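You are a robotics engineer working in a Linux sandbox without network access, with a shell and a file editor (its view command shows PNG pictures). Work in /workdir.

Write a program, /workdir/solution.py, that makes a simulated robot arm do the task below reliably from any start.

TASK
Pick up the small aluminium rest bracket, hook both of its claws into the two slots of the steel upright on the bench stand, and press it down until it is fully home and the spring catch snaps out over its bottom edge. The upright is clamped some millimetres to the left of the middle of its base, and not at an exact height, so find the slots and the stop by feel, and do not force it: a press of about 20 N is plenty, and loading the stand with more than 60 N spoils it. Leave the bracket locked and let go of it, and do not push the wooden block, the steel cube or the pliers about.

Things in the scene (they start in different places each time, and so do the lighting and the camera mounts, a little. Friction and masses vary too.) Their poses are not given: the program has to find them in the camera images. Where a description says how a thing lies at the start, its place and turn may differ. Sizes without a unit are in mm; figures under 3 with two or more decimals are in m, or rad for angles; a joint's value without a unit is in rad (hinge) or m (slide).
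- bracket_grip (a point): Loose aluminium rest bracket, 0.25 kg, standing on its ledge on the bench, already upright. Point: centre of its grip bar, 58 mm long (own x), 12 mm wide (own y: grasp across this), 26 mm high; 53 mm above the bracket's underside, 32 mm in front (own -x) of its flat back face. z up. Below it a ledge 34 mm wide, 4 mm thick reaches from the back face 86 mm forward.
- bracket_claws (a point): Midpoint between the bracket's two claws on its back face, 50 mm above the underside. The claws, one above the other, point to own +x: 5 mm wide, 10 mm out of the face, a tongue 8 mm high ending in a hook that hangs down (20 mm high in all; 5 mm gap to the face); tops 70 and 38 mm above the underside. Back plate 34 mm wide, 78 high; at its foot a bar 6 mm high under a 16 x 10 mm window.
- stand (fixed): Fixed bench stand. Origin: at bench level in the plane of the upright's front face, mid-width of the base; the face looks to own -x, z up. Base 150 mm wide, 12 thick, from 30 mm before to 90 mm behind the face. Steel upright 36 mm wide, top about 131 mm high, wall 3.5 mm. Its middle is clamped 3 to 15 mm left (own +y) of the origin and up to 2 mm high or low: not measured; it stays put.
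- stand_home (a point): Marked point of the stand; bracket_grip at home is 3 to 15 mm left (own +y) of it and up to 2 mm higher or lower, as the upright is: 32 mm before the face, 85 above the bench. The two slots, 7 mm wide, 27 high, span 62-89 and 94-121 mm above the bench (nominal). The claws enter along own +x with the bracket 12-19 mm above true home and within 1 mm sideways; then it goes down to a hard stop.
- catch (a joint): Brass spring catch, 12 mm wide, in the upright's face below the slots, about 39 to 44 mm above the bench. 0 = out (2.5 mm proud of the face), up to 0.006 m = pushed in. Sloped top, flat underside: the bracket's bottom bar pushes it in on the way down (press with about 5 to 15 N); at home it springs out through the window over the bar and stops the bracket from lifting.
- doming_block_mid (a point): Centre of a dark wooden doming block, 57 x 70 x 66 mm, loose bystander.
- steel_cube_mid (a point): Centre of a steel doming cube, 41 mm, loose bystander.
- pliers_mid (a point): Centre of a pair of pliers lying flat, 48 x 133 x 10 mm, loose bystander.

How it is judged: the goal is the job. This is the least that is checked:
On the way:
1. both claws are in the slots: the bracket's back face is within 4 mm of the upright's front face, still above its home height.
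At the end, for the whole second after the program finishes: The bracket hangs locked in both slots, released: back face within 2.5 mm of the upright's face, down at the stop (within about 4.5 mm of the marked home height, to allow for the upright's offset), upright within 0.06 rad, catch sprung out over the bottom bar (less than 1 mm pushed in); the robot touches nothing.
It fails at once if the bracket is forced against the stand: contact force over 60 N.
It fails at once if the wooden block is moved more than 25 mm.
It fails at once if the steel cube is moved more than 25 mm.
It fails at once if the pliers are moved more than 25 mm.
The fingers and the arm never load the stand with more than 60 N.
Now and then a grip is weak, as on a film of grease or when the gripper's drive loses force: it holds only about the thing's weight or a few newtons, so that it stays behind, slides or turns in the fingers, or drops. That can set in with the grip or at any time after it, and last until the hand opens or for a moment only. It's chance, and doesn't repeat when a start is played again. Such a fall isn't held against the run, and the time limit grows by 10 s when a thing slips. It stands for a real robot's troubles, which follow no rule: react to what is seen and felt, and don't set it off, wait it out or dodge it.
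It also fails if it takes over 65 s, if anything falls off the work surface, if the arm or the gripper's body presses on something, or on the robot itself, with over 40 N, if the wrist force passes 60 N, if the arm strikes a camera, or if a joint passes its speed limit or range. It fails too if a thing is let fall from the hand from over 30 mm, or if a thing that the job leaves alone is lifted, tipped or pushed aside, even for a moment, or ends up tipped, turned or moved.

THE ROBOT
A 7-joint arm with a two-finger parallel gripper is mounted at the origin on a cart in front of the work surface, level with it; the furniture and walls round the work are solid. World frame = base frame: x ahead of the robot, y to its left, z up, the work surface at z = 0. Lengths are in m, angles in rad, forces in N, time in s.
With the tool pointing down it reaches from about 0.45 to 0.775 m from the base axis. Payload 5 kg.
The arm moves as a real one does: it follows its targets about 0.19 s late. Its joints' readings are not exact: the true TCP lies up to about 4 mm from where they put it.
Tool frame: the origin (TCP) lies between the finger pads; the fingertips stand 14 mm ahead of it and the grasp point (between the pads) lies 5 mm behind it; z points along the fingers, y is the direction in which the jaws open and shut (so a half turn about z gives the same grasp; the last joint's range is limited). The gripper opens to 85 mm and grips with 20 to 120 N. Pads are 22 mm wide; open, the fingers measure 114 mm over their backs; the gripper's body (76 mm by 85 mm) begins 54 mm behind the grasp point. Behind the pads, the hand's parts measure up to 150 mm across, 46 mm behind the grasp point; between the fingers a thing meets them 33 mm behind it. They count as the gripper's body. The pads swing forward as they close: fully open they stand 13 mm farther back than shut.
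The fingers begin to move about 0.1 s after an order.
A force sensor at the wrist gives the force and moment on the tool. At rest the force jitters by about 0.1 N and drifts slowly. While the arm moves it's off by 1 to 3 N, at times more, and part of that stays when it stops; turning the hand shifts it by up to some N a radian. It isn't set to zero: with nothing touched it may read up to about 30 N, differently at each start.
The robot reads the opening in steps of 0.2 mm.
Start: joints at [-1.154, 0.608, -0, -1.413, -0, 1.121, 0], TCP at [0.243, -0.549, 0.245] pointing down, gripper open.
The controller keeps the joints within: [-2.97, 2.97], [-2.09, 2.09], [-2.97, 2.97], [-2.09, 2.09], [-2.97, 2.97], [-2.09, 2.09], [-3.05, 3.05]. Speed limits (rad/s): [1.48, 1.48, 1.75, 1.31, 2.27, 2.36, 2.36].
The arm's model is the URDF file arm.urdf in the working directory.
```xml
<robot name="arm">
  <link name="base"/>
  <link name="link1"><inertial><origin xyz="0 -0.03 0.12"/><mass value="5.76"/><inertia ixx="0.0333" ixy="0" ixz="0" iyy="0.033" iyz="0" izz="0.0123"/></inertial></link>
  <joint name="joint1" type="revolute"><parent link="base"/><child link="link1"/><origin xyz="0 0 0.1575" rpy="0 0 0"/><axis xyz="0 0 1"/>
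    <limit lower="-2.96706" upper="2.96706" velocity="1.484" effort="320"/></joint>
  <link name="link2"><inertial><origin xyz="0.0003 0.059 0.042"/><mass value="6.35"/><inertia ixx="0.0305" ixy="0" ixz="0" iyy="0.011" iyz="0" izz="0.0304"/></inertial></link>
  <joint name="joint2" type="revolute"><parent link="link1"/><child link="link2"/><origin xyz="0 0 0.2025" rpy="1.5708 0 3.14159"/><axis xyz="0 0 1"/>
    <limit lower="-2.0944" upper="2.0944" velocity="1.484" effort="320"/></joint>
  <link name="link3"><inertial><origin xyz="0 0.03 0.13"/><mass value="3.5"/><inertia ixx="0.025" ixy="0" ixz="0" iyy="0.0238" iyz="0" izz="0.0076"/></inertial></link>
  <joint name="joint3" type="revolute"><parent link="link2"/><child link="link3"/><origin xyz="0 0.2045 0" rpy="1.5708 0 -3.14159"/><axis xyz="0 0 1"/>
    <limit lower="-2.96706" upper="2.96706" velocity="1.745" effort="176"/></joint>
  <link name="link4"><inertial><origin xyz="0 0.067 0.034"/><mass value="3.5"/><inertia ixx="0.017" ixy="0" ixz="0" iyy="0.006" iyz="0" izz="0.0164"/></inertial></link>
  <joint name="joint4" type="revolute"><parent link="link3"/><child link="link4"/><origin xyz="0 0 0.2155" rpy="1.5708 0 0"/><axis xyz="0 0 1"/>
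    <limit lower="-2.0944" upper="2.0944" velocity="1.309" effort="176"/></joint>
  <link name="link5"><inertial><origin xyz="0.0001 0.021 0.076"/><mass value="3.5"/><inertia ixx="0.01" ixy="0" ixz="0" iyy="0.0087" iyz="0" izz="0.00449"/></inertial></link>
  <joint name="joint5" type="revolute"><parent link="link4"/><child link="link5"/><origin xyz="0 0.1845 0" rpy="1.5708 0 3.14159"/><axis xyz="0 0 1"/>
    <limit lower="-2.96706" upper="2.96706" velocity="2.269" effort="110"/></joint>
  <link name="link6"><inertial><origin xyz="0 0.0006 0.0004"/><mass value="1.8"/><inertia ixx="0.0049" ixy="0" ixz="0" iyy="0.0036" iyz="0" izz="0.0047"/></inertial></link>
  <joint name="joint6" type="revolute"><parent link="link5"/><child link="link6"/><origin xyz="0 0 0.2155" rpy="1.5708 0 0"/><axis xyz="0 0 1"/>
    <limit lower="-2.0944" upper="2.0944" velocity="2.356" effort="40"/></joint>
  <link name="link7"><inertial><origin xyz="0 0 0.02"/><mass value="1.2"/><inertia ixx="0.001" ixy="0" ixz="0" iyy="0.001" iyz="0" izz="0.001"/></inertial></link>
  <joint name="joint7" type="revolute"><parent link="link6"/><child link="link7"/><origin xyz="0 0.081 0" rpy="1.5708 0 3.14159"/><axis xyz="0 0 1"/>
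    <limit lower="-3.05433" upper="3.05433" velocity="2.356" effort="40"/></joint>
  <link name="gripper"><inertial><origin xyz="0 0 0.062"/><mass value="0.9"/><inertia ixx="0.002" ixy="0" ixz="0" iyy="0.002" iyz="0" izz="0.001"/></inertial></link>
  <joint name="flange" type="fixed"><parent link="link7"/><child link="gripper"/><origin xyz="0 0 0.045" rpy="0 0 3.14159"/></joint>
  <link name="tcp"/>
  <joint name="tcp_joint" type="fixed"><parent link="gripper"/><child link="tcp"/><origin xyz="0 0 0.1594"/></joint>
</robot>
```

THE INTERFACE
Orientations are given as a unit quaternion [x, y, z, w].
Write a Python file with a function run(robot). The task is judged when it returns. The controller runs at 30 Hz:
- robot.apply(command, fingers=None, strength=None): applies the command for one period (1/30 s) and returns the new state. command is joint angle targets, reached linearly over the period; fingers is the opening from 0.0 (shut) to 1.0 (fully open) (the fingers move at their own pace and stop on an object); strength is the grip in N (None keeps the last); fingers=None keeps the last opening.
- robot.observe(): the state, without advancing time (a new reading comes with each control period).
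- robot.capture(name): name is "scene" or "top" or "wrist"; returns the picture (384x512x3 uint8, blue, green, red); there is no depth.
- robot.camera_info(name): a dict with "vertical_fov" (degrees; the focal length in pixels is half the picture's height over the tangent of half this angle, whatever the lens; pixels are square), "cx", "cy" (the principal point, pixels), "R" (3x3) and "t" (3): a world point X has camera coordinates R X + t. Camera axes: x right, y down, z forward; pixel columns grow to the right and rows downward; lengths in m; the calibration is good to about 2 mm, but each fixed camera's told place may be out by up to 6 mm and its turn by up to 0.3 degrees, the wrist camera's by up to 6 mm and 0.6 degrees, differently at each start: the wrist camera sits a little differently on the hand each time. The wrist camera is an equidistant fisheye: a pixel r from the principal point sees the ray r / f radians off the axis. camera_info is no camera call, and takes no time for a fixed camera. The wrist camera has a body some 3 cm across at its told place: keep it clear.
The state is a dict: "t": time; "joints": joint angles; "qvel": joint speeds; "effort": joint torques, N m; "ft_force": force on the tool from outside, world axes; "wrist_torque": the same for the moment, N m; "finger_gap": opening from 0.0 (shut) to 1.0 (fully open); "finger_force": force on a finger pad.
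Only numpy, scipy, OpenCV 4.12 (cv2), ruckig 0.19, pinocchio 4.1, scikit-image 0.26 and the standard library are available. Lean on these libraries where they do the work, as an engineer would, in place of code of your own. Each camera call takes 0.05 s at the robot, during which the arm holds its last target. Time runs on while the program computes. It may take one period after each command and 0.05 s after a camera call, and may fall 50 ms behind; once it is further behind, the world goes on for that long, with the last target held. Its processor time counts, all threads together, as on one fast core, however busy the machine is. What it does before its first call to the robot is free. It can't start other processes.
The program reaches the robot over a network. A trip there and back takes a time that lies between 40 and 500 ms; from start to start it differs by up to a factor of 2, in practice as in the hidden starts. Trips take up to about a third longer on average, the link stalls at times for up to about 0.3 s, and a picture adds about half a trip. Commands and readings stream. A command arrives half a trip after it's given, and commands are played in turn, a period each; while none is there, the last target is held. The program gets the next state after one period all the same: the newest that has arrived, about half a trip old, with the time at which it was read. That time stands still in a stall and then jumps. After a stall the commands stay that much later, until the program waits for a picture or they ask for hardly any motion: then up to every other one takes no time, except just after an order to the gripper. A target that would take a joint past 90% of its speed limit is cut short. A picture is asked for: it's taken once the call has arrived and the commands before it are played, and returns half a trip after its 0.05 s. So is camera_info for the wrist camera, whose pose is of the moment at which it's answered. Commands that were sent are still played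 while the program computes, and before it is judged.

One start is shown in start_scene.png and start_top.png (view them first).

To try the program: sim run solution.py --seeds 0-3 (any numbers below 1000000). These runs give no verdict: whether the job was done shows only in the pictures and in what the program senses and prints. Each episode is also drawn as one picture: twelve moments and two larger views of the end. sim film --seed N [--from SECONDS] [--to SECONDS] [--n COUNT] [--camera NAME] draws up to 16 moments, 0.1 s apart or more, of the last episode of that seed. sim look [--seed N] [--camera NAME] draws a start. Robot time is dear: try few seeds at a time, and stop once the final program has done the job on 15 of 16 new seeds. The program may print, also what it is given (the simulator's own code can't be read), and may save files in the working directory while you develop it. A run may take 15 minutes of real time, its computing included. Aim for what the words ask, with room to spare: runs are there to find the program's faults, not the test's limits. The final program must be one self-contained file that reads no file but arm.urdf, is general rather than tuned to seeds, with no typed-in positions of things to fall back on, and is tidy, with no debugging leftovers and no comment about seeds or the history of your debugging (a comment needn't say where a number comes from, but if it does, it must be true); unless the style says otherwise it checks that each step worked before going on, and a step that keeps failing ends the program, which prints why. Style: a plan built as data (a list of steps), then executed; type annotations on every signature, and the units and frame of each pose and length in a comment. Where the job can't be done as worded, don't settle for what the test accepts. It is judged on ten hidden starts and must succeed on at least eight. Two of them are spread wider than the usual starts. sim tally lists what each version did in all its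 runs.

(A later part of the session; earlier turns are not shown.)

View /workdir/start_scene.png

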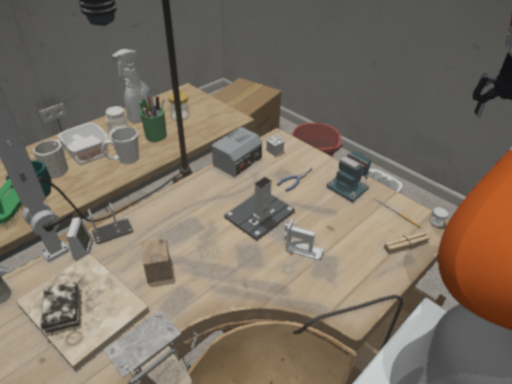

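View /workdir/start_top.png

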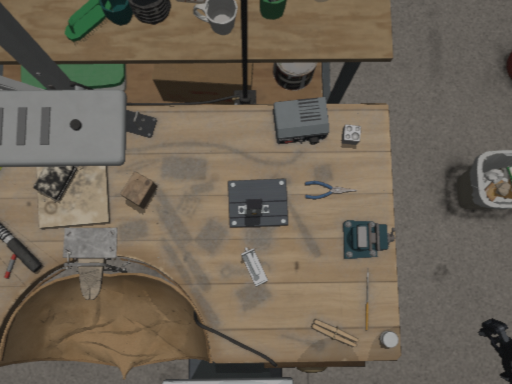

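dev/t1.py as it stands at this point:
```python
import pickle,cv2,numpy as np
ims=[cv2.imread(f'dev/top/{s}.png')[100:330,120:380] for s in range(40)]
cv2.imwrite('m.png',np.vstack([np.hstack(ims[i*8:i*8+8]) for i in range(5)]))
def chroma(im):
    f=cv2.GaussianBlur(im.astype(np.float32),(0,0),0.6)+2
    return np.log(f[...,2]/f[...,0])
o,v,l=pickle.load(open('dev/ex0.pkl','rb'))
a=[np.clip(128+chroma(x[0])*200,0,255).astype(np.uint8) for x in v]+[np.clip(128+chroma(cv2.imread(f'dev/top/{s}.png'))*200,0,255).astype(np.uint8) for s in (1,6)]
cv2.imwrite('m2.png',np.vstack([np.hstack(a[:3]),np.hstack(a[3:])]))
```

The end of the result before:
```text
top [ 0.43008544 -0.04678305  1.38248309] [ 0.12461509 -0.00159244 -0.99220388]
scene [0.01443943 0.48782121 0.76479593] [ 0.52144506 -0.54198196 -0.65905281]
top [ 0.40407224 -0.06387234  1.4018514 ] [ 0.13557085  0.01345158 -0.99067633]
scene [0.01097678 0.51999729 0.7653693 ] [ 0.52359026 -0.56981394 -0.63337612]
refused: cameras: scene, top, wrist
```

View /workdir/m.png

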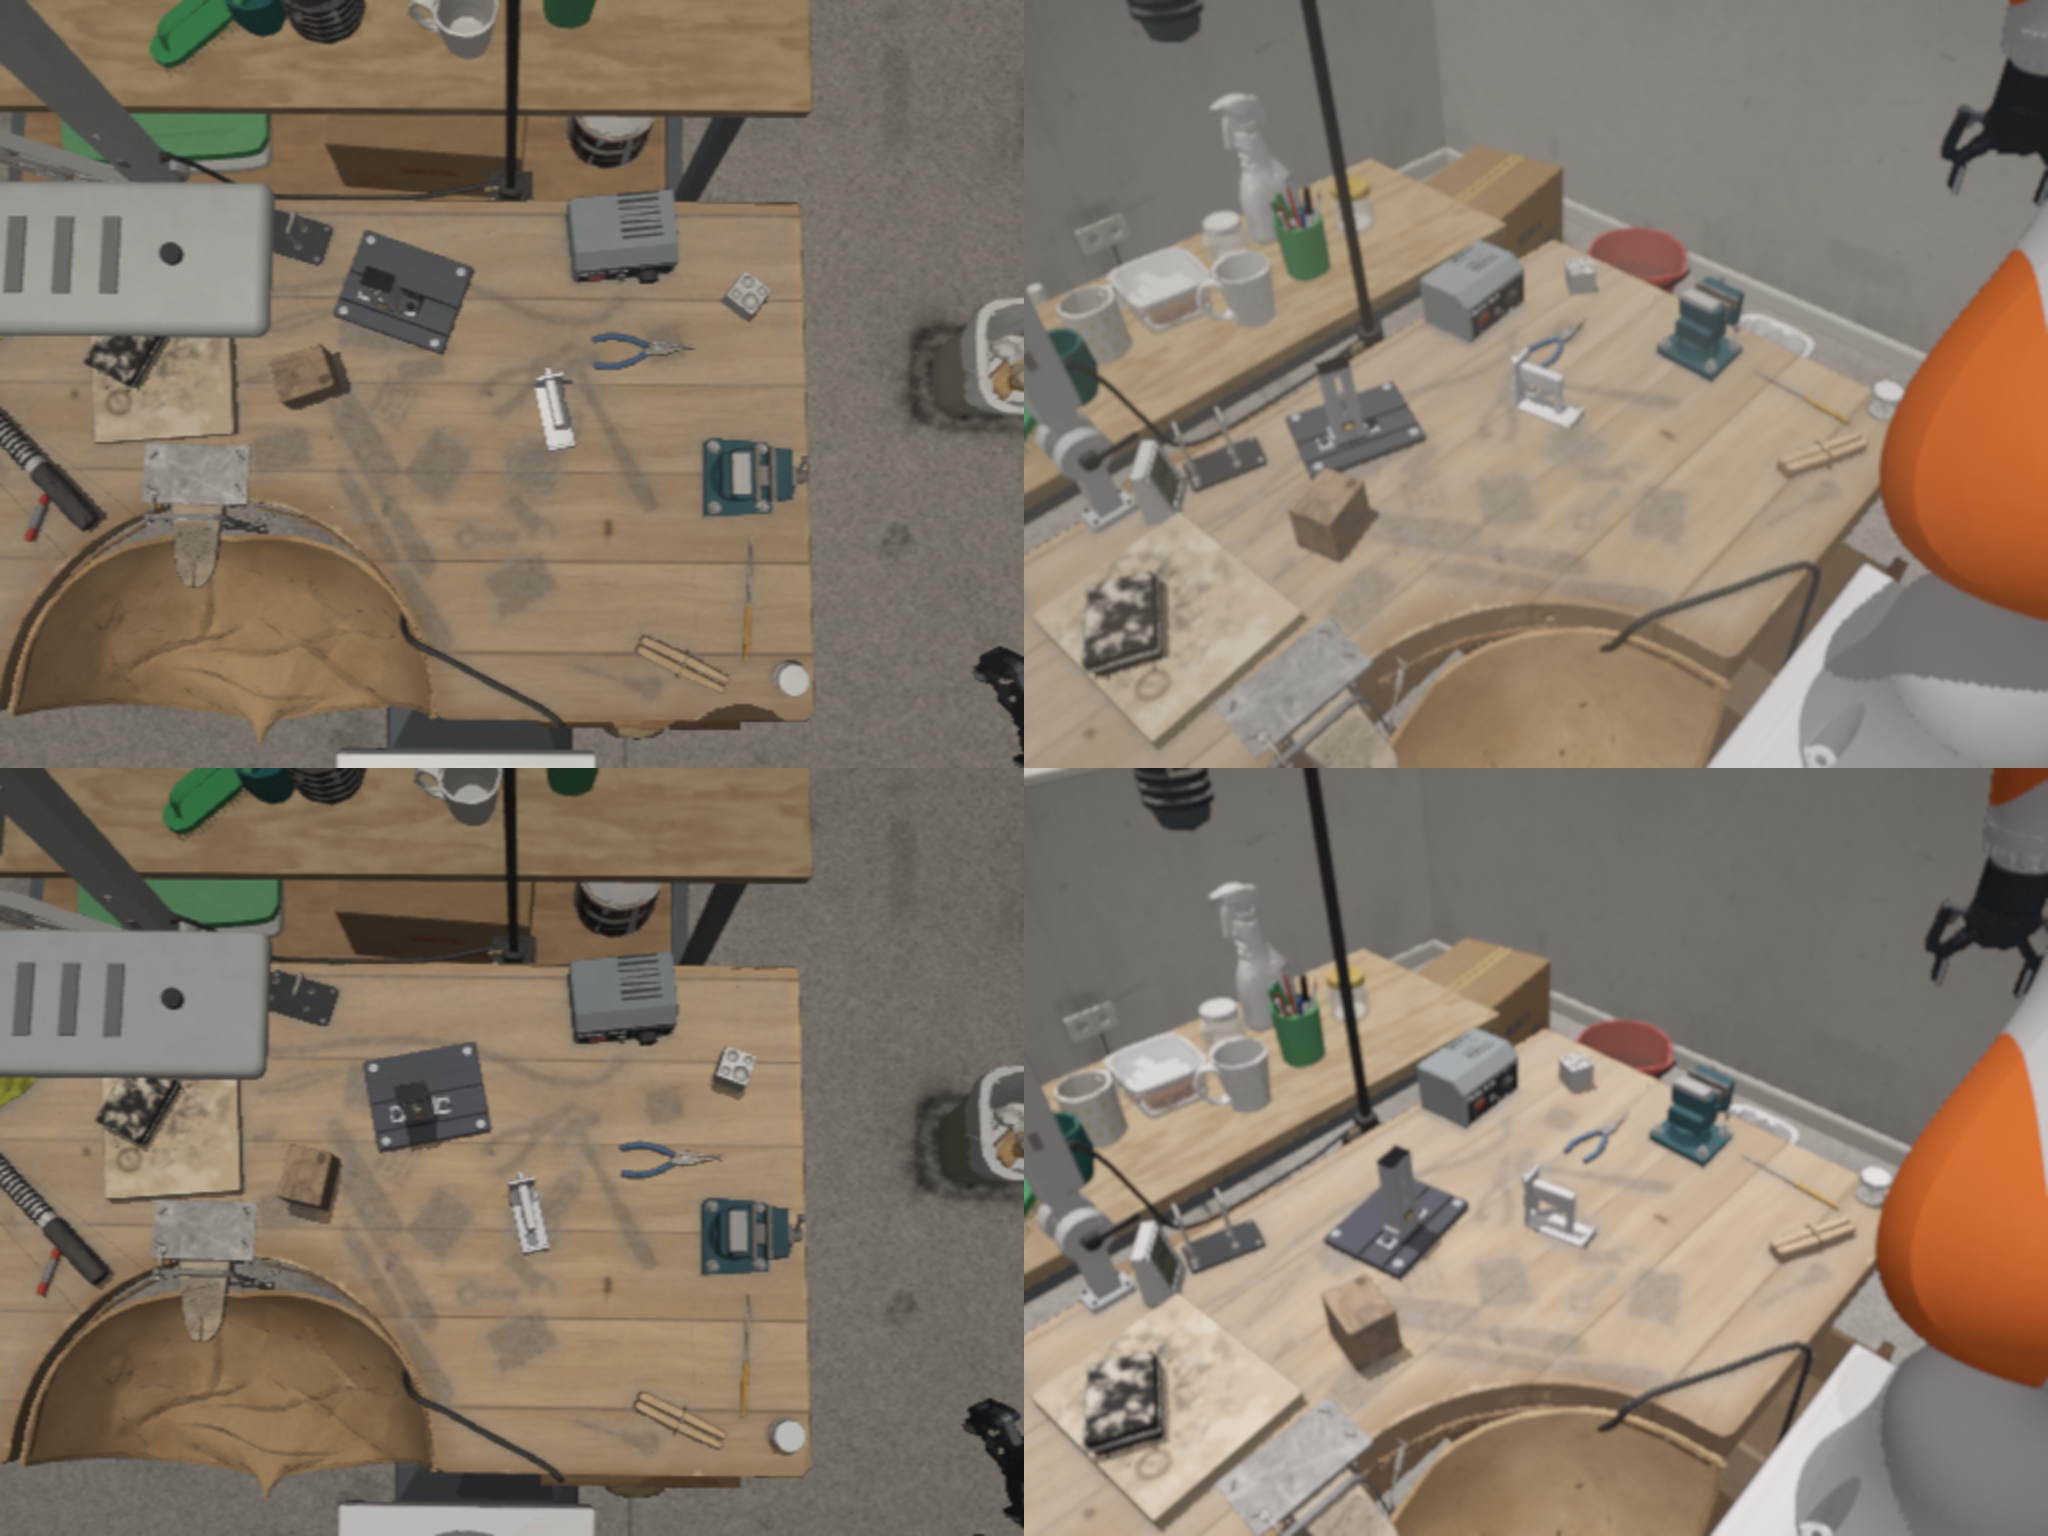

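```bash
cd /workdir; cat > solution.py <<'EOF'
"""Hang the rest bracket on the bench stand's upright and press it home until the catch locks.

Units: m, rad, N, s, unless a comment says otherwise. A pose is a 4x4 matrix; "b in a" takes
coordinates in frame b to frame a. Frames:
  world    the robot's base, as the joint readings give it; z up, bench at z = 0
  tool     the TCP; z along the fingers, y the way the jaws move, the camera on the +x side
  camera   x right, y down, z forward
  bracket  origin mid-width at the foot of the back face; x along the claws, z up
  upright  origin mid-width in the front face, at the level that its nominal heights count from;
           x into the face, z up
"""
from __future__ import annotations

import itertools
from collections import Counter
from dataclasses import dataclass, field
from typing import Any, Callable, Sequence

import cv2
import numpy as np
import pinocchio as pin
from ruckig import InputParameter, Ruckig, Synchronization, Trajectory
from scipy.ndimage import map_coordinates
from scipy.optimize import least_squares
from scipy.spatial.transform import Rotation

Array = np.ndarray
MM = 1e-3  # m
X, Y, Z = np.eye(3)


class StepFailed(Exception):
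    """A step's own check found that it did not work."""


# ---------------------------------------------------------------------------------- geometry

def pose(x: float = 0.0, y: float = 0.0, z: float = 0.0,
         roll: float = 0.0, pitch: float = 0.0, yaw: float = 0.0) -> Array:
    """Pose from a place (m) and turns (rad) about the parent frame's x, y and z."""
    result = np.eye(4)
    result[:3, :3] = pin.rpy.rpyToMatrix(roll, pitch, yaw)
    result[:3, 3] = x, y, z
    return result


def coordinates(frame: Array) -> Array:
    """The six arguments of pose() that give this pose."""
    return np.r_[frame[:3, 3], pin.rpy.matrixToRpy(frame[:3, :3])]


def levelled(frame: Array) -> Array:
    """The same world pose with its z axis straight up."""
    return pose(*frame[:3, 3], yaw=coordinates(frame)[5])


def shifted(frame: Array, offset: Array) -> Array:
    """The pose moved by an offset (m) in its parent frame."""
    return pose(*offset) @ frame


def transform(frame: Array, points: Array) -> Array:
    """Points (m) given in a frame, expressed in that frame's parent."""
    return points @ frame[:3, :3].T + frame[:3, 3]


def box(x: tuple[float, float], y: tuple[float, float], z: tuple[float, float]) -> Array:
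    """The corners (m) of a box whose extents are given in mm."""
    return MM * np.array(list(itertools.product(x, y, z)), float)


inv = np.linalg.inv

# Shapes as convex parts, typed in mm. Sizes not in the task text were measured from pictures.
PLATE = [box((-4, 0), (-17, 17), (0, 78)),                      # bracket frame: back plate,
         box((5, 10), (-2.5, 2.5), (50, 70)), box((0, 10), (-2.5, 2.5), (62, 70)),  # claws
         box((5, 10), (-2.5, 2.5), (18, 38)), box((0, 10), (-2.5, 2.5), (30, 38))]
BODY = [box((-86, 0), (-17, 17), (0, 4)),                       # bracket frame: ledge,
        box((-86, -83), (-17, 17), (0, 12)),                    # its lip,
        box((-61, -3), (-5.5, 5.5), (40, 65.5)),                # grip bar,
        box((-61, -51), (-4, 4), (4, 40))]                      # post
BASE = [box((-30, 90), (-75, 75), (0, 12))]                     # the stand's own frame
CAP = [box((-0.7, 22.7), (-18.7, 18.7), (131.5, 132.5))]        # upright frame: its black top
COLUMN = [box((0, 22), (-24, 24), (0, 132))]                    # upright frame, with a margin
PADS = [box((-10, 10), (43.1 * s, 50.5 * s), (-18, -0.2)) for s in (1, -1)]  # tool frame, open
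FINGERS = ([box((-14, 14), (46 * s, 62 * s), (-60, -12)) for s in (1, -1)]   # the rest of them
           + [box((-10, 10), (43.1 * s, 50.5 * s), (-38, -17)) for s in (1, -1)])

UPRIGHT_OFFSET = 9 * MM   # middle of the range in which the upright is clamped, stand's y
CLAW_LENGTH = 10 * MM     # bracket x
HOME = 32 * MM            # height of the bracket's origin when it is home, upright frame
ENTRY = HOME + 15.5 * MM  # its height in the middle of the window in which the claws enter
GRASP = pose(-31 * MM, 0.0, 53 * MM, roll=np.pi)  # tool in bracket: pads over the centre of mass


# ------------------------------------------------------------------------------------ vision

WOOD_WARMTH = 0.32  # log(red / blue) of the bench, above that of the aluminium in the same light


def warmth(image: Array) -> Array:
    """log(red / blue): tells wood from metal, and hardly changes in a shadow."""
    colours = cv2.GaussianBlur(image.astype(np.float32), (0, 0), 0.5) + 2.0
    return np.log(colours[..., 2] / colours[..., 0])


def focal_length(info: dict[str, Any], image: Array) -> float:
    """In pixels."""
    return image.shape[0] / 2 / np.tan(np.radians(info["vertical_fov"]) / 2)


class BenchMap:
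    """The top camera's picture laid on a grid just above the bench."""

    CELL = 3 * MM
    XS = np.arange(0.30, 0.90, CELL)   # world, m: the part of the bench near the arm's reach
    YS = np.arange(-0.42, 0.42, CELL)
    LEVEL = 15 * MM                    # world z

    def __init__(self, image: Array, info: dict[str, Any]) -> None:
        x, y = np.meshgrid(self.XS, self.YS, indexing="ij")
        rays = np.dstack([x, y, np.full_like(x, self.LEVEL)]) @ np.transpose(info["R"]) + info["t"]
        pixels = focal_length(info, image) * rays[..., :2] / rays[..., 2:] + (info["cx"], info["cy"])
        plan = cv2.remap(image, pixels.astype(np.float32), None, cv2.INTER_LINEAR,
                         borderMode=cv2.BORDER_REPLICATE)
        middle = (np.abs(np.hypot(x, y) - 0.6) < 0.15) & (np.abs(y) < 0.25)
        tint, grey = warmth(plan), plan.mean(axis=2, dtype=np.float32)
        tint -= np.median(tint[middle])
        self.wood = np.clip((tint + 0.22) / 0.08, 0, 1)
        self.metal = (1 - self.wood) * np.clip((tint + 0.62) / 0.1, 0, 1)
        self.dark = np.clip((1.05 - grey / np.median(grey[middle])) / 0.25, 0, 1)

    def rectangle(self, inside: Array, length: float, width: float) -> tuple[Array, float]:
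        """World pose of the centre of the best patch of this size (m, own x and y) that has wood
        round it, its x axis pointing away from the robot; and the match, 0 to 1."""
        rim = 12 * MM
        reach = int(np.hypot(length / 2 + rim, width / 2 + rim) / self.CELL) + 2
        x, y = self.CELL * np.mgrid[-reach:reach + 1, -reach:reach + 1].astype(np.float32)
        best = (np.eye(4), 0.0)
        for yaw in np.radians(np.arange(-90, 90, 5)):
            outside = np.maximum(np.abs(x * np.cos(yaw) + y * np.sin(yaw)) - length / 2,
                                 np.abs(y * np.cos(yaw) - x * np.sin(yaw)) - width / 2)
            core = np.clip(0.5 - outside / self.CELL, 0, 1)
            ring = np.clip(0.5 - (outside - rim) / self.CELL, 0, 1) - core
            match = (cv2.filter2D(inside, -1, core / core.sum())
                     * cv2.filter2D(self.wood, -1, ring / ring.sum()))
            i, j = np.unravel_index(match.argmax(), match.shape)
            if match[i, j] > best[1]:
                best = (pose(self.XS[i], self.YS[j], yaw=yaw), float(match[i, j]))
        return best


class WristView:
    """One fisheye picture, with cue images that are high on a thing and low round it."""

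    def __init__(self, image: Array, info: dict[str, Any], wood: float | None) -> None:
        """wood is the bench's warmth, or None to measure it in this picture."""
        self.focal = focal_length(info, image)
        self.centre = np.array([info["cx"], info["cy"]])  # pixels
        self.size = np.array(image.shape[1::-1])          # pixels
        self.wood = float(np.quantile(warmth(image)[:2 * len(image) // 3], 0.65)) if wood is None else wood
        colours = cv2.GaussianBlur(image.astype(np.float32), (0, 0), 0.6)
        grey = colours.mean(axis=2)
        light = cv2.GaussianBlur(grey, (0, 0), 3) + 10
        excess_red = (colours[..., 2] * np.exp(WOOD_WARMTH - self.wood) - colours[..., 0]) / light
        self.cool = -excess_red
        self.dark = -grey / light
        self.aluminium = -np.abs(excess_red) - 0.3 * np.clip(2 - grey / 25, 0, 1)

    def pixels(self, points: Array) -> Array:
        """Where points (m, camera frame) appear."""
        radius = np.hypot(points[..., 0], points[..., 1])[..., None] + 1e-12
        return self.centre + self.focal * np.arctan2(radius, points[..., 2:]) * points[..., :2] / radius


@dataclass(frozen=True)
class Shape:
    """Convex parts whose joint outline is looked for, and parts that only hide it (m, own frame)."""
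    parts: Sequence[Array]
    screens: Sequence[Array] = ()
    spacing: float = 2 * MM  # between outline points

    def outline(self, view: WristView, seen: Array) -> tuple[Array, Array]:
        """Outline points (m, own frame) and their outward normals in the picture, for the pose
        `seen` of the shape in the camera frame."""
        def flat(points: Array) -> Array:
            in_camera = transform(seen, points)
            return in_camera[:, :2] / in_camera[:, 2:]

        def right_of(start: Array, end: Array) -> Array:
            along = (end - start) / (np.linalg.norm(end - start, axis=1, keepdims=True) + 1e-12)
            return np.c_[along[:, 1], -along[:, 0]]

        rims = [part[cv2.convexHull(flat(part).astype(np.float32), returnPoints=False).ravel()]
                for part in (*self.parts, *self.screens)]
        starts = np.vstack(rims[:len(self.parts)])
        spans = np.vstack([np.roll(rim, -1, axis=0) - rim for rim in rims[:len(self.parts)]])
        counts = (np.linalg.norm(spans, axis=1) / self.spacing).astype(int)
        shares = np.concatenate([(np.arange(n) + 0.5) / max(n, 1) for n in counts])[:, None]
        spans = np.repeat(spans, counts, axis=0)
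        points = np.repeat(starts, counts, axis=0) + shares * spans
        ahead = points + 1e-3 * spans

        just_outside = flat(points) + 2.5 / view.focal * right_of(flat(points), flat(ahead))
        pixels = view.pixels(transform(seen, points))
        keep = np.all((pixels > 4) & (pixels < view.size - 5), axis=1)
        for corners in map(flat, rims):
            normals = right_of(corners, np.roll(corners, -1, axis=0))
            keep &= np.any(just_outside @ normals.T > np.sum(corners * normals, axis=1), axis=1)
        return points[keep], right_of(pixels, view.pixels(transform(seen, ahead)))[keep]


def sample(cue: Array, pixels: Array) -> Array:
    return map_coordinates(cue, [pixels[..., 1], pixels[..., 0]], order=1, mode="nearest")


def nearest_edges(cue: Array, pixels: Array, normals: Array, reach: float) -> tuple[Array, Array]:
    """How far (pixels, up to `reach`) along each normal the cue falls most, and if it clearly does."""
    steps = np.arange(-reach - 1.5, reach + 1.6, 0.5)
    profile = sample(cue, pixels[:, None] + steps[:, None] * normals[:, None])
    fall, steps = profile[:, :-4] - profile[:, 4:], steps[2:-2]
    peak = 1 + np.argmax((fall * np.exp(-0.5 * (steps / reach) ** 2))[:, 1:-1], axis=1)
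    before, at, after = (fall[np.arange(len(peak)), peak + k] for k in (-1, 0, 1))
    between = 0.5 * (before - after) / np.minimum(before - 2 * at + after, -1e-9)
    return steps[peak] + 0.5 * np.clip(between, -1, 1), at > 0.05


def scan(view: WristView, cue: Array, shape: Shape, seen: Array, span: Sequence[float],
         step: float, turns: Sequence[Array] = (np.eye(4),)) -> Array:
    """The pose (shape in camera) near `seen` whose outline has the most contrast. Tries shifts of
    up to `span` (m, own x, y and z) on a grid of `step` (m), each with the `turns` (own frame)."""
    axes = [step * np.arange(-round(half / step), round(half / step) + 1) for half in span]
    shifts = np.array(list(itertools.product(*axes))) @ seen[:3, :3].T  # camera frame
    best = (seen, -np.inf)
    for turn in turns:
        points, normals = shape.outline(view, seen @ turn)
        if len(points) == 0:
            continue
        some = slice(None, None, 1 + len(points) // 80)
        in_camera = transform(seen @ turn, points[some])
        pixels = view.pixels(in_camera + shifts[:, None])
        across = normals[some] * (1 + 0.6 * step * view.focal / in_camera[:, 2:])
        contrast = np.clip(sample(cue, pixels - across) - sample(cue, pixels + across), -0.2, 0.2)
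        score = contrast.mean(axis=1)
        if score.max() > best[1]:
            best = (shifted(seen @ turn, shifts[score.argmax()]), score.max())
    return best[0]


def fit(view: WristView, cue: Array, shape: Shape, seen: Array, spread: Sequence[float],
        reaches: Sequence[float] = (7, 4, 2.5, 2)) -> tuple[Array, float]:
    """Lay the shape's outline on the cue's edges, from the pose `seen` (shape in camera).
    `spread` is how far off each of its six coordinates may be (m and rad, own frame; 0 = known).
    Returns the pose, and the share of the outline that lies on an edge."""
    def moved(change: Array) -> Array:
        return seen @ pose(*(change * spread))

    def misfit(change: Array) -> Array:
        error = np.sum((view.pixels(transform(moved(change), points)) - edges) * normals, axis=1)
        return np.r_[error, change]

    change, share = np.zeros(6), 0.0
    for reach in reaches:
        points, normals = shape.outline(view, moved(change))
        pixels = view.pixels(transform(moved(change), points))
        distance, clear = nearest_edges(cue, pixels, normals, reach)
        if clear.sum() < 15:
            return seen, 0.0
        share = float(np.mean(clear & (np.abs(distance) < 1.2)))
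        edges = (pixels + distance[:, None] * normals)[clear]
        points, normals = points[clear], normals[clear]
        change = least_squares(misfit, change, loss="cauchy", f_scale=reach / 3, max_nfev=8).x
    return moved(change), share


# ------------------------------------------------------------------------------------ motion

PERIOD = 1 / 30     # s
MIN_REACH = 0.418   # m from the base axis: nearer, the elbow meets its limit
BUMP = 15.0         # N: more than a move through free air ever shows
GRIP = 120.0        # N


def timed_path(start: Array, goal: Array, speed: Array, acceleration: Array) -> list[Array]:
    """A straight, jerk-limited path from rest to rest, one point per period."""
    request = InputParameter(len(start))
    request.current_position, request.target_position = list(start), list(goal)
    request.max_velocity, request.max_acceleration = list(speed), list(acceleration)
    request.max_jerk = list(8 * acceleration)
    request.synchronization = Synchronization.Phase
    path = Trajectory(len(start))
    Ruckig(len(start)).calculate(request, path)
    times = np.minimum(np.arange(PERIOD, path.duration + PERIOD, PERIOD), path.duration)
    return [np.array(path.at_time(time)[0]) for time in times]


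class Arm:
    """Moves of the tool, and what the arm senses. All poses are tool in world."""

    def __init__(self, robot: Any) -> None:
        self.model = pin.buildModelFromUrdf("arm.urdf")
        self.data = self.model.createData()
        self.tcp = self.model.getFrameId("tcp")
        self.robot = robot
        self.state = robot.observe()
        self.joints = np.array(self.state["joints"])  # last command, rad
        self.opening = 1.0                            # last order to the fingers
        self.forces = [np.array(self.state["ft_force"])]  # latest readings, N, world axes

    def forward(self, joints: Array) -> Array:
        pin.framesForwardKinematics(self.model, self.data, np.asarray(joints))
        return self.data.oMf[self.tcp].homogeneous.copy()

    def inverse(self, goal: Array) -> Array:
        """Joint angles near the last command; joint 3 stays put, which keeps the elbow up."""
        joints, free = self.joints.copy(), [0, 1, 3, 4, 5, 6]
        for _ in range(60):
            now = self.forward(joints)
            error = np.r_[goal[:3, 3] - now[:3, 3], pin.log3(goal[:3, :3] @ now[:3, :3].T)]
            if np.abs(error).max() < 1e-6:
                break
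            jacobian = pin.computeFrameJacobian(self.model, self.data, joints, self.tcp,
                                                pin.LOCAL_WORLD_ALIGNED)
            change = np.linalg.solve(jacobian[:, free], error)
            joints[free] += change * min(1.0, 0.3 / np.abs(change).max())
        if np.abs(error).max() > 1e-4 or np.any(np.abs(joints) > self.model.upperPositionLimit - 0.005):
            raise StepFailed(f"the place {goal[:3, 3].round(3)} is out of reach")
        return joints

    @property
    def target(self) -> Array:
        return self.forward(self.joints)

    @property
    def actual(self) -> Array:
        return self.forward(self.state["joints"])

    def force(self, readings: int = 2) -> Array:
        """Mean of the latest readings (N, world axes), with the sensor's unknown offset."""
        return np.mean(self.forces[-readings:], axis=0)

    def send(self, joints: Array) -> None:
        self.joints = joints
        self.state = self.robot.apply(joints, self.opening, GRIP)
        self.forces = self.forces[-9:] + [np.array(self.state["ft_force"])]

    def wait(self, until: Callable[[], bool], timeout: float) -> bool:
        """Hold still until the condition is met, for at most `timeout` (s)."""
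        for _ in range(round(timeout / PERIOD)):
            self.send(self.joints)
            if until():
                return True
        return False

    def pause(self, duration: float) -> None:
        """Hold still until the readings are `duration` (s) newer."""
        end = self.state["t"] + duration
        self.wait(lambda: self.state["t"] >= end, duration + 1.0)

    def settle(self) -> None:
        """Wait for the arm to catch up with its target."""
        self.wait(lambda: np.abs(self.state["joints"] - self.joints).max() < 3e-4, 1.2)

    def swing(self, goal: Array) -> None:
        """A quick move in joint space, for use above everything on the bench."""
        speed = 0.7 * self.model.velocityLimit
        for joints in timed_path(self.joints, self.inverse(goal), speed, 2.5 * speed):
            self.send(joints)

    def glide(self, goal: Array, speed: float = 0.18, abort: Callable[[], str | None] = lambda: None) -> None:
        """A straight move at up to `speed` (m/s). Stops on a bump, or if `abort` gives a reason."""
        self.inverse(goal)
        start, rest = self.target, self.force(4)
        turn = pin.log3(goal[:3, :3] @ start[:3, :3].T)
        seconds = max(np.linalg.norm(goal[:3, 3] - start[:3, 3]) / speed, np.linalg.norm(turn) / 1.2, 1e-3)
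        for (share,) in timed_path(np.zeros(1), np.ones(1), np.array([1 / seconds]), np.array([4 / seconds])):
            waypoint = shifted(start, share * (goal[:3, 3] - start[:3, 3]))
            waypoint[:3, :3] = pin.exp3(share * turn) @ start[:3, :3]
            self.send(self.inverse(waypoint))
            bumped = np.linalg.norm(self.force() - rest) > BUMP
            reason = "the hand bumped into something" if bumped else abort()
            if reason:
                self.send(self.inverse(self.actual))
                raise StepFailed(reason)

    def feel(self, direction: Array, travel: float, limit: float, lead: float, rest: Array) -> bool:
        """Creep along a world direction, for at most `travel` (m), until the force against it is
        `limit` (N) above the reading `rest`; returns whether it came to that. The target never
        gets more than `lead` (m) ahead of the last reading, so that the stiff arm cannot build up
        much force however late the readings are."""
        start, sent = self.target, 0.0
        deadline = self.state["t"] + 2.0 + travel / lead
        while self.state["t"] < deadline:
            reached = (self.actual[:3, 3] - start[:3, 3]) @ direction
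            if (rest - self.force()) @ direction > limit:
                self.send(self.inverse(shifted(start, reached * direction)))
                return True
            if reached > travel - 0.1 * MM:
                break
            sent = max(sent, min(sent + lead / 6, reached + lead, travel))
            self.send(self.inverse(shifted(start, sent * direction)))
        return False

    def set_fingers(self, opening: float) -> None:
        """Order an opening (0 to 1) and wait until the fingers are there or press on something."""
        closing, self.opening = opening < self.state["finger_gap"], opening
        self.wait(lambda: abs(self.state["finger_gap"] - opening) < 0.02
                  or (closing and self.state["finger_force"] > GRIP / 2), 1.2)


# --------------------------------------------------------------------------------------- job

LOOK_HEIGHT = 0.165      # tool z in the world for pictures from above: clears the upright
AJAR = 0.42              # finger opening round the bar: narrow, as things stand close by
CARRY_HEIGHT = 18 * MM   # of the bracket's underside: over the pliers and the stand's base
STANDOFF = 40 * MM       # back face to upright, where the bracket is clear of the stand's base


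@dataclass
class Job:
    """What the steps know."""
    robot: Any
    arm: Arm
    lens: dict[str, Any]            # the wrist camera's description
    mount: Array                    # camera in tool
    mount_refined: bool = False
    wood: float | None = None       # warmth of the bench in the wrist camera
    stand: Array = field(default_factory=pose)    # the stand's own frame in world
    upright: Array = field(default_factory=pose)  # in world
    bracket: Array = field(default_factory=pose)  # in world, where it was last seen or let go
    held: Array = field(default_factory=pose)     # bracket in tool
    rest: Array = field(default_factory=lambda: np.zeros(3))  # force reading out of contact, N

    def look(self) -> tuple[WristView, Array]:
        """A wrist picture at rest, and the camera's world pose."""
        self.arm.settle()
        view = WristView(self.robot.capture("wrist"), self.lens, self.wood)
        self.wood = view.wood
        return view, self.arm.actual @ self.mount

    def tool_for(self, gap: float, height: float, side: float = 0.0) -> Array:
        """Tool in world that holds the bracket square to the upright: `gap` before the face,
        `side` to the left and `height` up (m, upright frame)."""
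        return self.upright @ pose(-gap, side, height) @ inv(self.held)

    def bracket_place(self) -> Array:
        """Where the held bracket's origin is now (m, upright frame)."""
        return (inv(self.upright) @ self.arm.actual @ self.held)[:3, 3]

    def dropped(self) -> str | None:
        return "the bracket dropped out of the fingers" if self.arm.state["finger_gap"] < 0.05 else None


def require(condition: bool, complaint: str) -> None:
    if not condition:
        raise StepFailed(complaint)


def look_pose(thing: Array, behind: float) -> Array:
    """Tool in world, pointing down, `behind` (m, own -x) a thing's world pose and within reach."""
    x, y, _, _, _, yaw = coordinates(levelled(thing) @ pose(-behind))
    stretch = max(1.0, MIN_REACH / np.hypot(x, y))
    return pose(x * stretch, y * stretch, LOOK_HEIGHT, roll=np.pi, yaw=yaw)


def yaws(limit: float, step: float, pivot: float) -> list[Array]:
    """Turns of up to `limit` (rad) about the vertical through own x = `pivot` (m)."""
    return [pose(pivot) @ pose(yaw=yaw) @ pose(-pivot) for yaw in np.arange(-limit, limit + step / 2, step)]


def survey(job: Job) -> None:
    """Find the stand and the bracket roughly, from the top camera."""
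    bench = BenchMap(job.robot.capture("top"), job.robot.camera_info("top"))
    base, base_match = bench.rectangle(bench.metal * bench.dark, 120 * MM, 150 * MM)
    ledge, ledge_match = bench.rectangle(bench.metal, 92 * MM, 36 * MM)
    require(base_match > 0.4, "the top camera does not show the stand")
    require(ledge_match > 0.4, "the top camera does not show the bracket")
    job.stand, job.bracket = base @ pose(-30 * MM), ledge @ pose(41 * MM)


def measure_stand(job: Job) -> None:
    """From above the stand: correct the camera's mount by the fingertips, then find the upright."""
    job.arm.swing(look_pose(job.stand, 25 * MM))
    view, _ = job.look()
    pads = Shape(PADS, FINGERS, spacing=MM)
    seen = scan(view, view.cool, pads, inv(job.mount), (8 * MM, 8 * MM, 6 * MM), 2 * MM)
    seen, share = fit(view, view.cool, pads, seen, [3 * MM] * 3 + [0] * 3)
    require(share > 0.4, "the wrist camera does not show the fingertips")
    job.mount = inv(seen)
    camera = job.arm.actual @ job.mount

    base = Shape(BASE, [COLUMN[0] + UPRIGHT_OFFSET * Y], spacing=4 * MM)
    seen = scan(view, view.cool, base, inv(camera) @ job.stand, (24 * MM, 24 * MM, 0), 4 * MM)
    seen, share = fit(view, view.cool, base, seen, [5 * MM, 5 * MM, 3 * MM, 0, 0, 0.05], (12, 7, 4, 2.5, 2))
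    require(share > 0.5, "the wrist camera does not show the stand's base")
    job.stand = camera @ seen

    cap = Shape(CAP, spacing=MM)
    seen = scan(view, view.dark, cap, seen @ pose(0, UPRIGHT_OFFSET), (3 * MM, 8 * MM, 0), MM)
    seen, share = fit(view, view.dark, cap, seen, [MM, MM, MM, 0, 0, 0], (3, 2, 2))
    require(share > 0.5, "the wrist camera does not show the upright's top")
    job.upright = camera @ seen


def measure_bracket(job: Job) -> None:
    """Find the bracket exactly, from above."""
    job.arm.swing(look_pose(job.bracket, 70 * MM))
    view, camera = job.look()
    shape = Shape(PLATE + BODY)
    seen = scan(view, view.aluminium, shape, inv(camera) @ job.bracket, (24 * MM, 24 * MM, 0), 4 * MM,
                yaws(0.1, 0.1, -40 * MM))
    seen, share = fit(view, view.aluminium, shape, seen, [5 * MM, 5 * MM, 2 * MM, 0, 0, 0.1])
    require(share > 0.5, "the wrist camera does not show the bracket")
    job.bracket = camera @ seen


def find_in_hand(view: WristView, job: Job, spread: Sequence[float]) -> tuple[Array, float]:
    """The held bracket's pose in the camera frame, and the quality of the fit."""
    return fit(view, view.aluminium, Shape(PLATE, BODY[:1], spacing=1.5 * MM), inv(job.mount) @ job.held,
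               spread, (10, 7, 4, 2.5, 2))


def grasp(job: Job) -> None:
    """Close on the grip bar, and learn from a picture how the bracket sits in the hand."""
    arm, goal = job.arm, job.bracket @ GRASP
    arm.opening = AJAR
    arm.glide(goal @ pose(z=-45 * MM))
    arm.glide(goal, speed=0.1)
    arm.settle()
    arm.set_fingers(0.0)
    arm.pause(0.1)
    require(0.08 < arm.state["finger_gap"] < 0.18, "the fingers did not close on the grip bar")
    job.held = inv(GRASP)
    view, _ = job.look()
    seen, share = find_in_hand(view, job, [2 * MM] * 3 + [0.005] * 3)
    require(share > 0.5, "the bracket is not where it should be in the hand")
    # Standing on the bench between the pads, the bracket is centred on the tool and square to it.
    x, _, z = (job.mount @ seen)[:3, 3]
    job.held[:3, 3] = x, 0.0, z
    job.mount = job.held @ inv(seen)


def check_hold(job: Job, view: WristView) -> None:
    """Fail if the bracket has moved between the pads."""
    seen, share = find_in_hand(view, job, [3 * MM, 0, 3 * MM, 0, 0.03, 0])
    slip = coordinates(inv(job.held) @ job.mount @ seen)
    print("   hold", round(share, 2), (slip[:3] / MM).round(2), slip[4].round(4))
    require(share > 0.5 and np.abs(slip[:3]).max() < 2 * MM and abs(slip[4]) < 0.02,
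            "the bracket slipped in the fingers")


def lift(job: Job) -> None:
    start = job.arm.target
    job.arm.send(job.arm.inverse(shifted(start, 0.5 * MM * Z)))
    job.arm.pause(0.3)
    job.arm.glide(shifted(start, CARRY_HEIGHT * Z), abort=job.dropped)
    check_hold(job, job.look()[0])


def carry(job: Job) -> None:
    job.arm.glide(job.tool_for(STANDOFF, CARRY_HEIGHT), abort=job.dropped)
    check_hold(job, job.look()[0])


def line_up(job: Job) -> None:
    job.arm.glide(job.tool_for(STANDOFF - 8 * MM, ENTRY), abort=job.dropped)
    view, camera = job.look()
    check_hold(job, view)
    cap = Shape(CAP, spacing=MM)
    seen = scan(view, view.dark, cap, inv(camera) @ job.upright, (4 * MM, 4 * MM, 3 * MM), MM)
    seen, share = fit(view, view.dark, cap, seen, [MM, MM, MM, 0, 0, 0.005], (4, 2.5, 2))
    require(share > 0.5, "the wrist camera does not show the upright's top")
    print("   upright", share, (coordinates(inv(job.upright) @ camera @ seen) / MM).round(2))
    job.upright = camera @ seen


def insert(job: Job) -> None:
    arm, inward = job.arm, job.upright[:3, 0]
    for side in MM * np.array([0, 1.4, -1.4, 2.8, -2.8]):
        arm.glide(job.tool_for(CLAW_LENGTH + 2.5 * MM, ENTRY, side), speed=0.06, abort=job.dropped)
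        arm.settle()
        arm.pause(0.1)
        job.rest = arm.force(4)
        touched = arm.feel(inward, CLAW_LENGTH + 5.5 * MM, 4.0, 1.0 * MM, job.rest)
        print("   touch", touched, (job.bracket_place() / MM).round(2))
        require(touched, "no contact")
        if job.bracket_place()[0] > -4 * MM:
            return
    raise StepFailed("the claws found no slots")


def press(job: Job) -> None:
    arm = job.arm
    stopped = arm.feel(-Z, ENTRY - HOME + 3 * MM, 18.0, 0.7 * MM, job.rest)
    print("   stop", stopped, (job.bracket_place() / MM).round(2))
    require(stopped, "no stop")


def try_lock(job: Job) -> None:
    arm = job.arm
    held = arm.feel(Z, 3.5 * MM, 8.0, 0.5 * MM, job.rest)
    print("   pull", held, (job.bracket_place() / MM).round(2))
    require(held, "not locked")
    arm.feel(-Z, 4 * MM, 5.0, 0.5 * MM, job.rest)


def release(job: Job) -> None:
    job.arm.settle()
    job.bracket = job.arm.actual @ job.held
    job.arm.set_fingers(AJAR)
    job.arm.glide(shifted(job.arm.target, 45 * MM * Z))
    job.arm.glide(look_pose(job.bracket, 85 * MM))
    job.look()


@dataclass(frozen=True)
class Step:
    name: str
    action: Callable[[Job], None]


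PLAN = [Step(f.__name__, f) for f in (survey, measure_stand, measure_bracket, grasp, lift, carry,
                                      line_up, insert, press, try_lock, release)]


def run(robot: Any) -> None:
    cv2.setNumThreads(1)
    arm = Arm(robot)
    lens = robot.camera_info("wrist")
    world_in_camera = pin.SE3(np.array(lens["R"]), np.array(lens["t"])).homogeneous
    job = Job(robot, arm, lens, mount=inv(world_in_camera @ arm.actual))
    for step in PLAN:
        print(f"{arm.state['t']:5.1f} s  {step.name}")
        try:
            step.action(job)
        except StepFailed as failure:
            print("failed:", failure)
            return
EOF
cat > dev/rec.py <<'EOF'
"""Development harness: runs solution.py and records what it sensed."""
import sys,pickle,time,os,json,traceback
sys.path.insert(0,'/workdir')
import numpy as np
import solution as S
class Proxy:
    def __init__(s,r): s.r=r; s.log=[]; s.pics=[]; s.fits=[]; s.marks=[]; s.hook=None
    def apply(s,c,f=None,g=None):
        if s.hook: f,g=s.hook(s,c,f,g)
        st=s.r.apply(c,f,g); s.log.append((np.array(c),f,st)); return st
    def observe(s): return s.r.observe()
    def capture(s,n):
        im=s.r.capture(n); s.pics.append((n,im,s.r.observe())); return im
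    def camera_info(s,n):
        i=s.r.camera_info(n); s.marks.append((n,i)); return i
def record(robot,hook=None,setup=None):
    p=Proxy(robot); p.hook=hook; fit=S.fit; p.step=''; p.steps=[]
    def fit2(view,cue,shape,seen,*a,**k):
        r=fit(view,cue,shape,seen,*a,**k); p.fits.append((len(p.pics)-1,[list(shape.parts),list(shape.screens),shape.spacing],seen,r[0],r[1],view.wood)); return r
    S.fit=fit2
    import dataclasses
    def wrap(st):
        def f(job):
            p.step=st.name; p.job=job; p.steps.append((st.name,len(p.log))); return st.action(job)
        return dataclasses.replace(st,action=f)
    old=list(S.PLAN); S.PLAN[:]=[wrap(s) for s in old]
    if setup: setup(p)
    try: S.run(p)
    except Exception: traceback.print_exc(file=sys.stdout)
    S.fit=fit; S.PLAN[:]=old
    print('fits',[round(f[4],2) for f in p.fits])
    os.makedirs('/workdir/dev/logs',exist_ok=True)
    name=f'/workdir/dev/logs/{time.time():.2f}.pkl'
    j=p.job
    pickle.dump(dict(log=p.log,pics=p.pics,fits=p.fits,marks=p.marks,steps=p.steps,job={k:getattr(j,k) for k in ('mount','stand','upright','bracket','held','rest')}),open(name,'wb')); print(name)
def run(robot): record(robot)
EOF
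cat > dev/t4.py <<'EOF'
import sys,pickle,time; sys.path.insert(0,'.')
from solution import *
o,v,l=pickle.load(open('dev/ex0.pkl','rb')); info=o['top'][1]
cv2.setNumThreads(1)
for s in range(40):
    t=time.time(); b=BenchMap(cv2.imread(f'dev/top/{s}.png'),info)
    A=b.rectangle(b.metal*b.dark,.12,.15); B=b.rectangle(b.metal,.092,.036)
    print(s,coordinates(A[0])[[0,1,5]].round(2),round(A[1],2),coordinates(B[0])[[0,1,5]].round(2),round(B[1],2),round(time.time()-t,2))
EOF
python3 dev/t4.py
```

```text
0 [ 0.73  0.09 -0.35] 0.91 [ 0.58 -0.1   0.17] 0.85 0.41
1 [0.71 0.17 0.35] 0.88 [ 0.61 -0.09 -0.61] 0.87 0.4
2 [ 0.7   0.08 -0.26] 0.91 [ 0.45 -0.12  0.09] 0.85 0.38
3 [0.71 0.05 0.09] 0.88 [ 0.55 -0.1  -0.17] 0.89 0.39
4 [ 0.6   0.03 -0.26] 0.9 [ 0.45 -0.04  0.17] 0.9 0.4
5 [ 0.75  0.02 -0.09] 0.86 [ 0.55 -0.09  0.44] 0.89 0.39
6 [0.67 0.05 0.26] 0.86 [ 0.52 -0.07  0.79] 0.87 0.4
7 [ 0.69  0.09 -0.17] 0.89 [0.44 0.04 0.35] 0.88 0.41
8 [ 0.63 -0.02  0.26] 0.87 [ 0.48 -0.21  0.09] 0.85 0.4
9 [0.68 0.06 0.17] 0.88 [ 0.53 -0.07  0.26] 0.87 0.39
10 [ 0.66  0.04 -0.17] 0.87 [ 0.43 -0.06  0.44] 0.88 0.39
11 [ 0.55 -0.03 -0.35] 0.9 [ 0.51 -0.23 -0.17] 0.85 0.42
12 [ 0.72  0.11 -0.26] 0.88 [ 0.56 -0.18  0.17] 0.88 0.4
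13 [ 0.71  0.07 -0.17] 0.87 [ 0.51 -0.08  0.52] 0.91 0.41
14 [0.58 0.09 0.26] 0.89 [ 0.55 -0.18 -0.26] 0.86 0.38
15 [ 0.62  0.01 -0.35] 0.88 [ 0.41 -0.12  0.26] 0.85 0.37
16 [ 0.71  0.08 -0.09] 0.88 [ 0.55 -0.12  0.35] 0.87 0.37
17 [ 0.58 -0.07 -0.09] 0.88 [ 0.45 -0.16 -0.7 ] 0.88 0.37
18 [ 0.63  0.04 -0.26] 0.87 [ 0.47 -0.1  -0.35] 0.9 0.37
19 [ 0.69  0.08 -0.26] 0.85 [ 0.47 -0.02  0.61] 0.9 0.37
20 [0.59 0.04 0.09] 0.85 [ 0.47 -0.01  0.17] 0.86 0.39
21 [ 0.66  0.05 -0.35] 0.86 [ 0.46 -0.16 -0.09] 0.85 0.39
22 [0.53 0.09 0.09] 0.9 [ 0.47 -0.06  0.  ] 0.87 0.39
23 [ 0.68 -0.01 -0.26] 0.89 [ 0.48 -0.06  0.26] 0.89 0.4
24 [0.59 0.08 0.  ] 0.9 [ 0.44 -0.09  0.35] 0.88 0.4
25 [ 0.7   0.04 -0.09] 0.88 [ 0.47 -0.13 -0.35] 0.84 0.39
26 [0.69 0.05 0.17] 0.88 [ 0.45 -0.16 -0.61] 0.85 0.39
27 [ 0.6   0.11 -0.17] 0.88 [ 0.45 -0.14  0.44] 0.83 0.37
28 [ 0.65  0.09 -0.26] 0.88 [0.44 0.04 0.7 ] 0.88 0.36
29 [ 0.52  0.08 -0.17] 0.88 [ 0.55 -0.19 -0.35] 0.87 0.38
30 [0.76 0.04 0.09] 0.87 [ 0.56 -0.06  0.17] 0.88 0.4
31 [0.73 0.07 0.  ] 0.87 [ 0.44 -0.13 -0.17] 0.87 0.4
32 [ 0.68  0.05 -0.09] 0.89 [ 0.4  -0.13 -0.26] 0.82 0.39
33 [ 0.71  0.09 -0.17] 0.9 [ 0.39 -0.19  0.  ] 0.82 0.4
34 [0.69 0.05 0.17] 0.86 [ 0.58 -0.07  0.26] 0.89 0.39
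35 [0.7  0.11 0.35] 0.87 [ 0.52 -0.12  0.09] 0.86 0.4
36 [ 0.72  0.08 -0.09] 0.88 [0.54 0.02 0.09] 0.85 0.38
37 [ 0.64 -0.07  0.09] 0.88 [ 0.38 -0.18 -0.44] 0.84 0.37
38 [0.66 0.09 0.09] 0.91 [ 0.47 -0.08  0.  ] 0.88 0.37
39 [ 0.65  0.04 -0.09] 0.86 [ 0.52 -0.16  0.  ] 0.88 0.39
```

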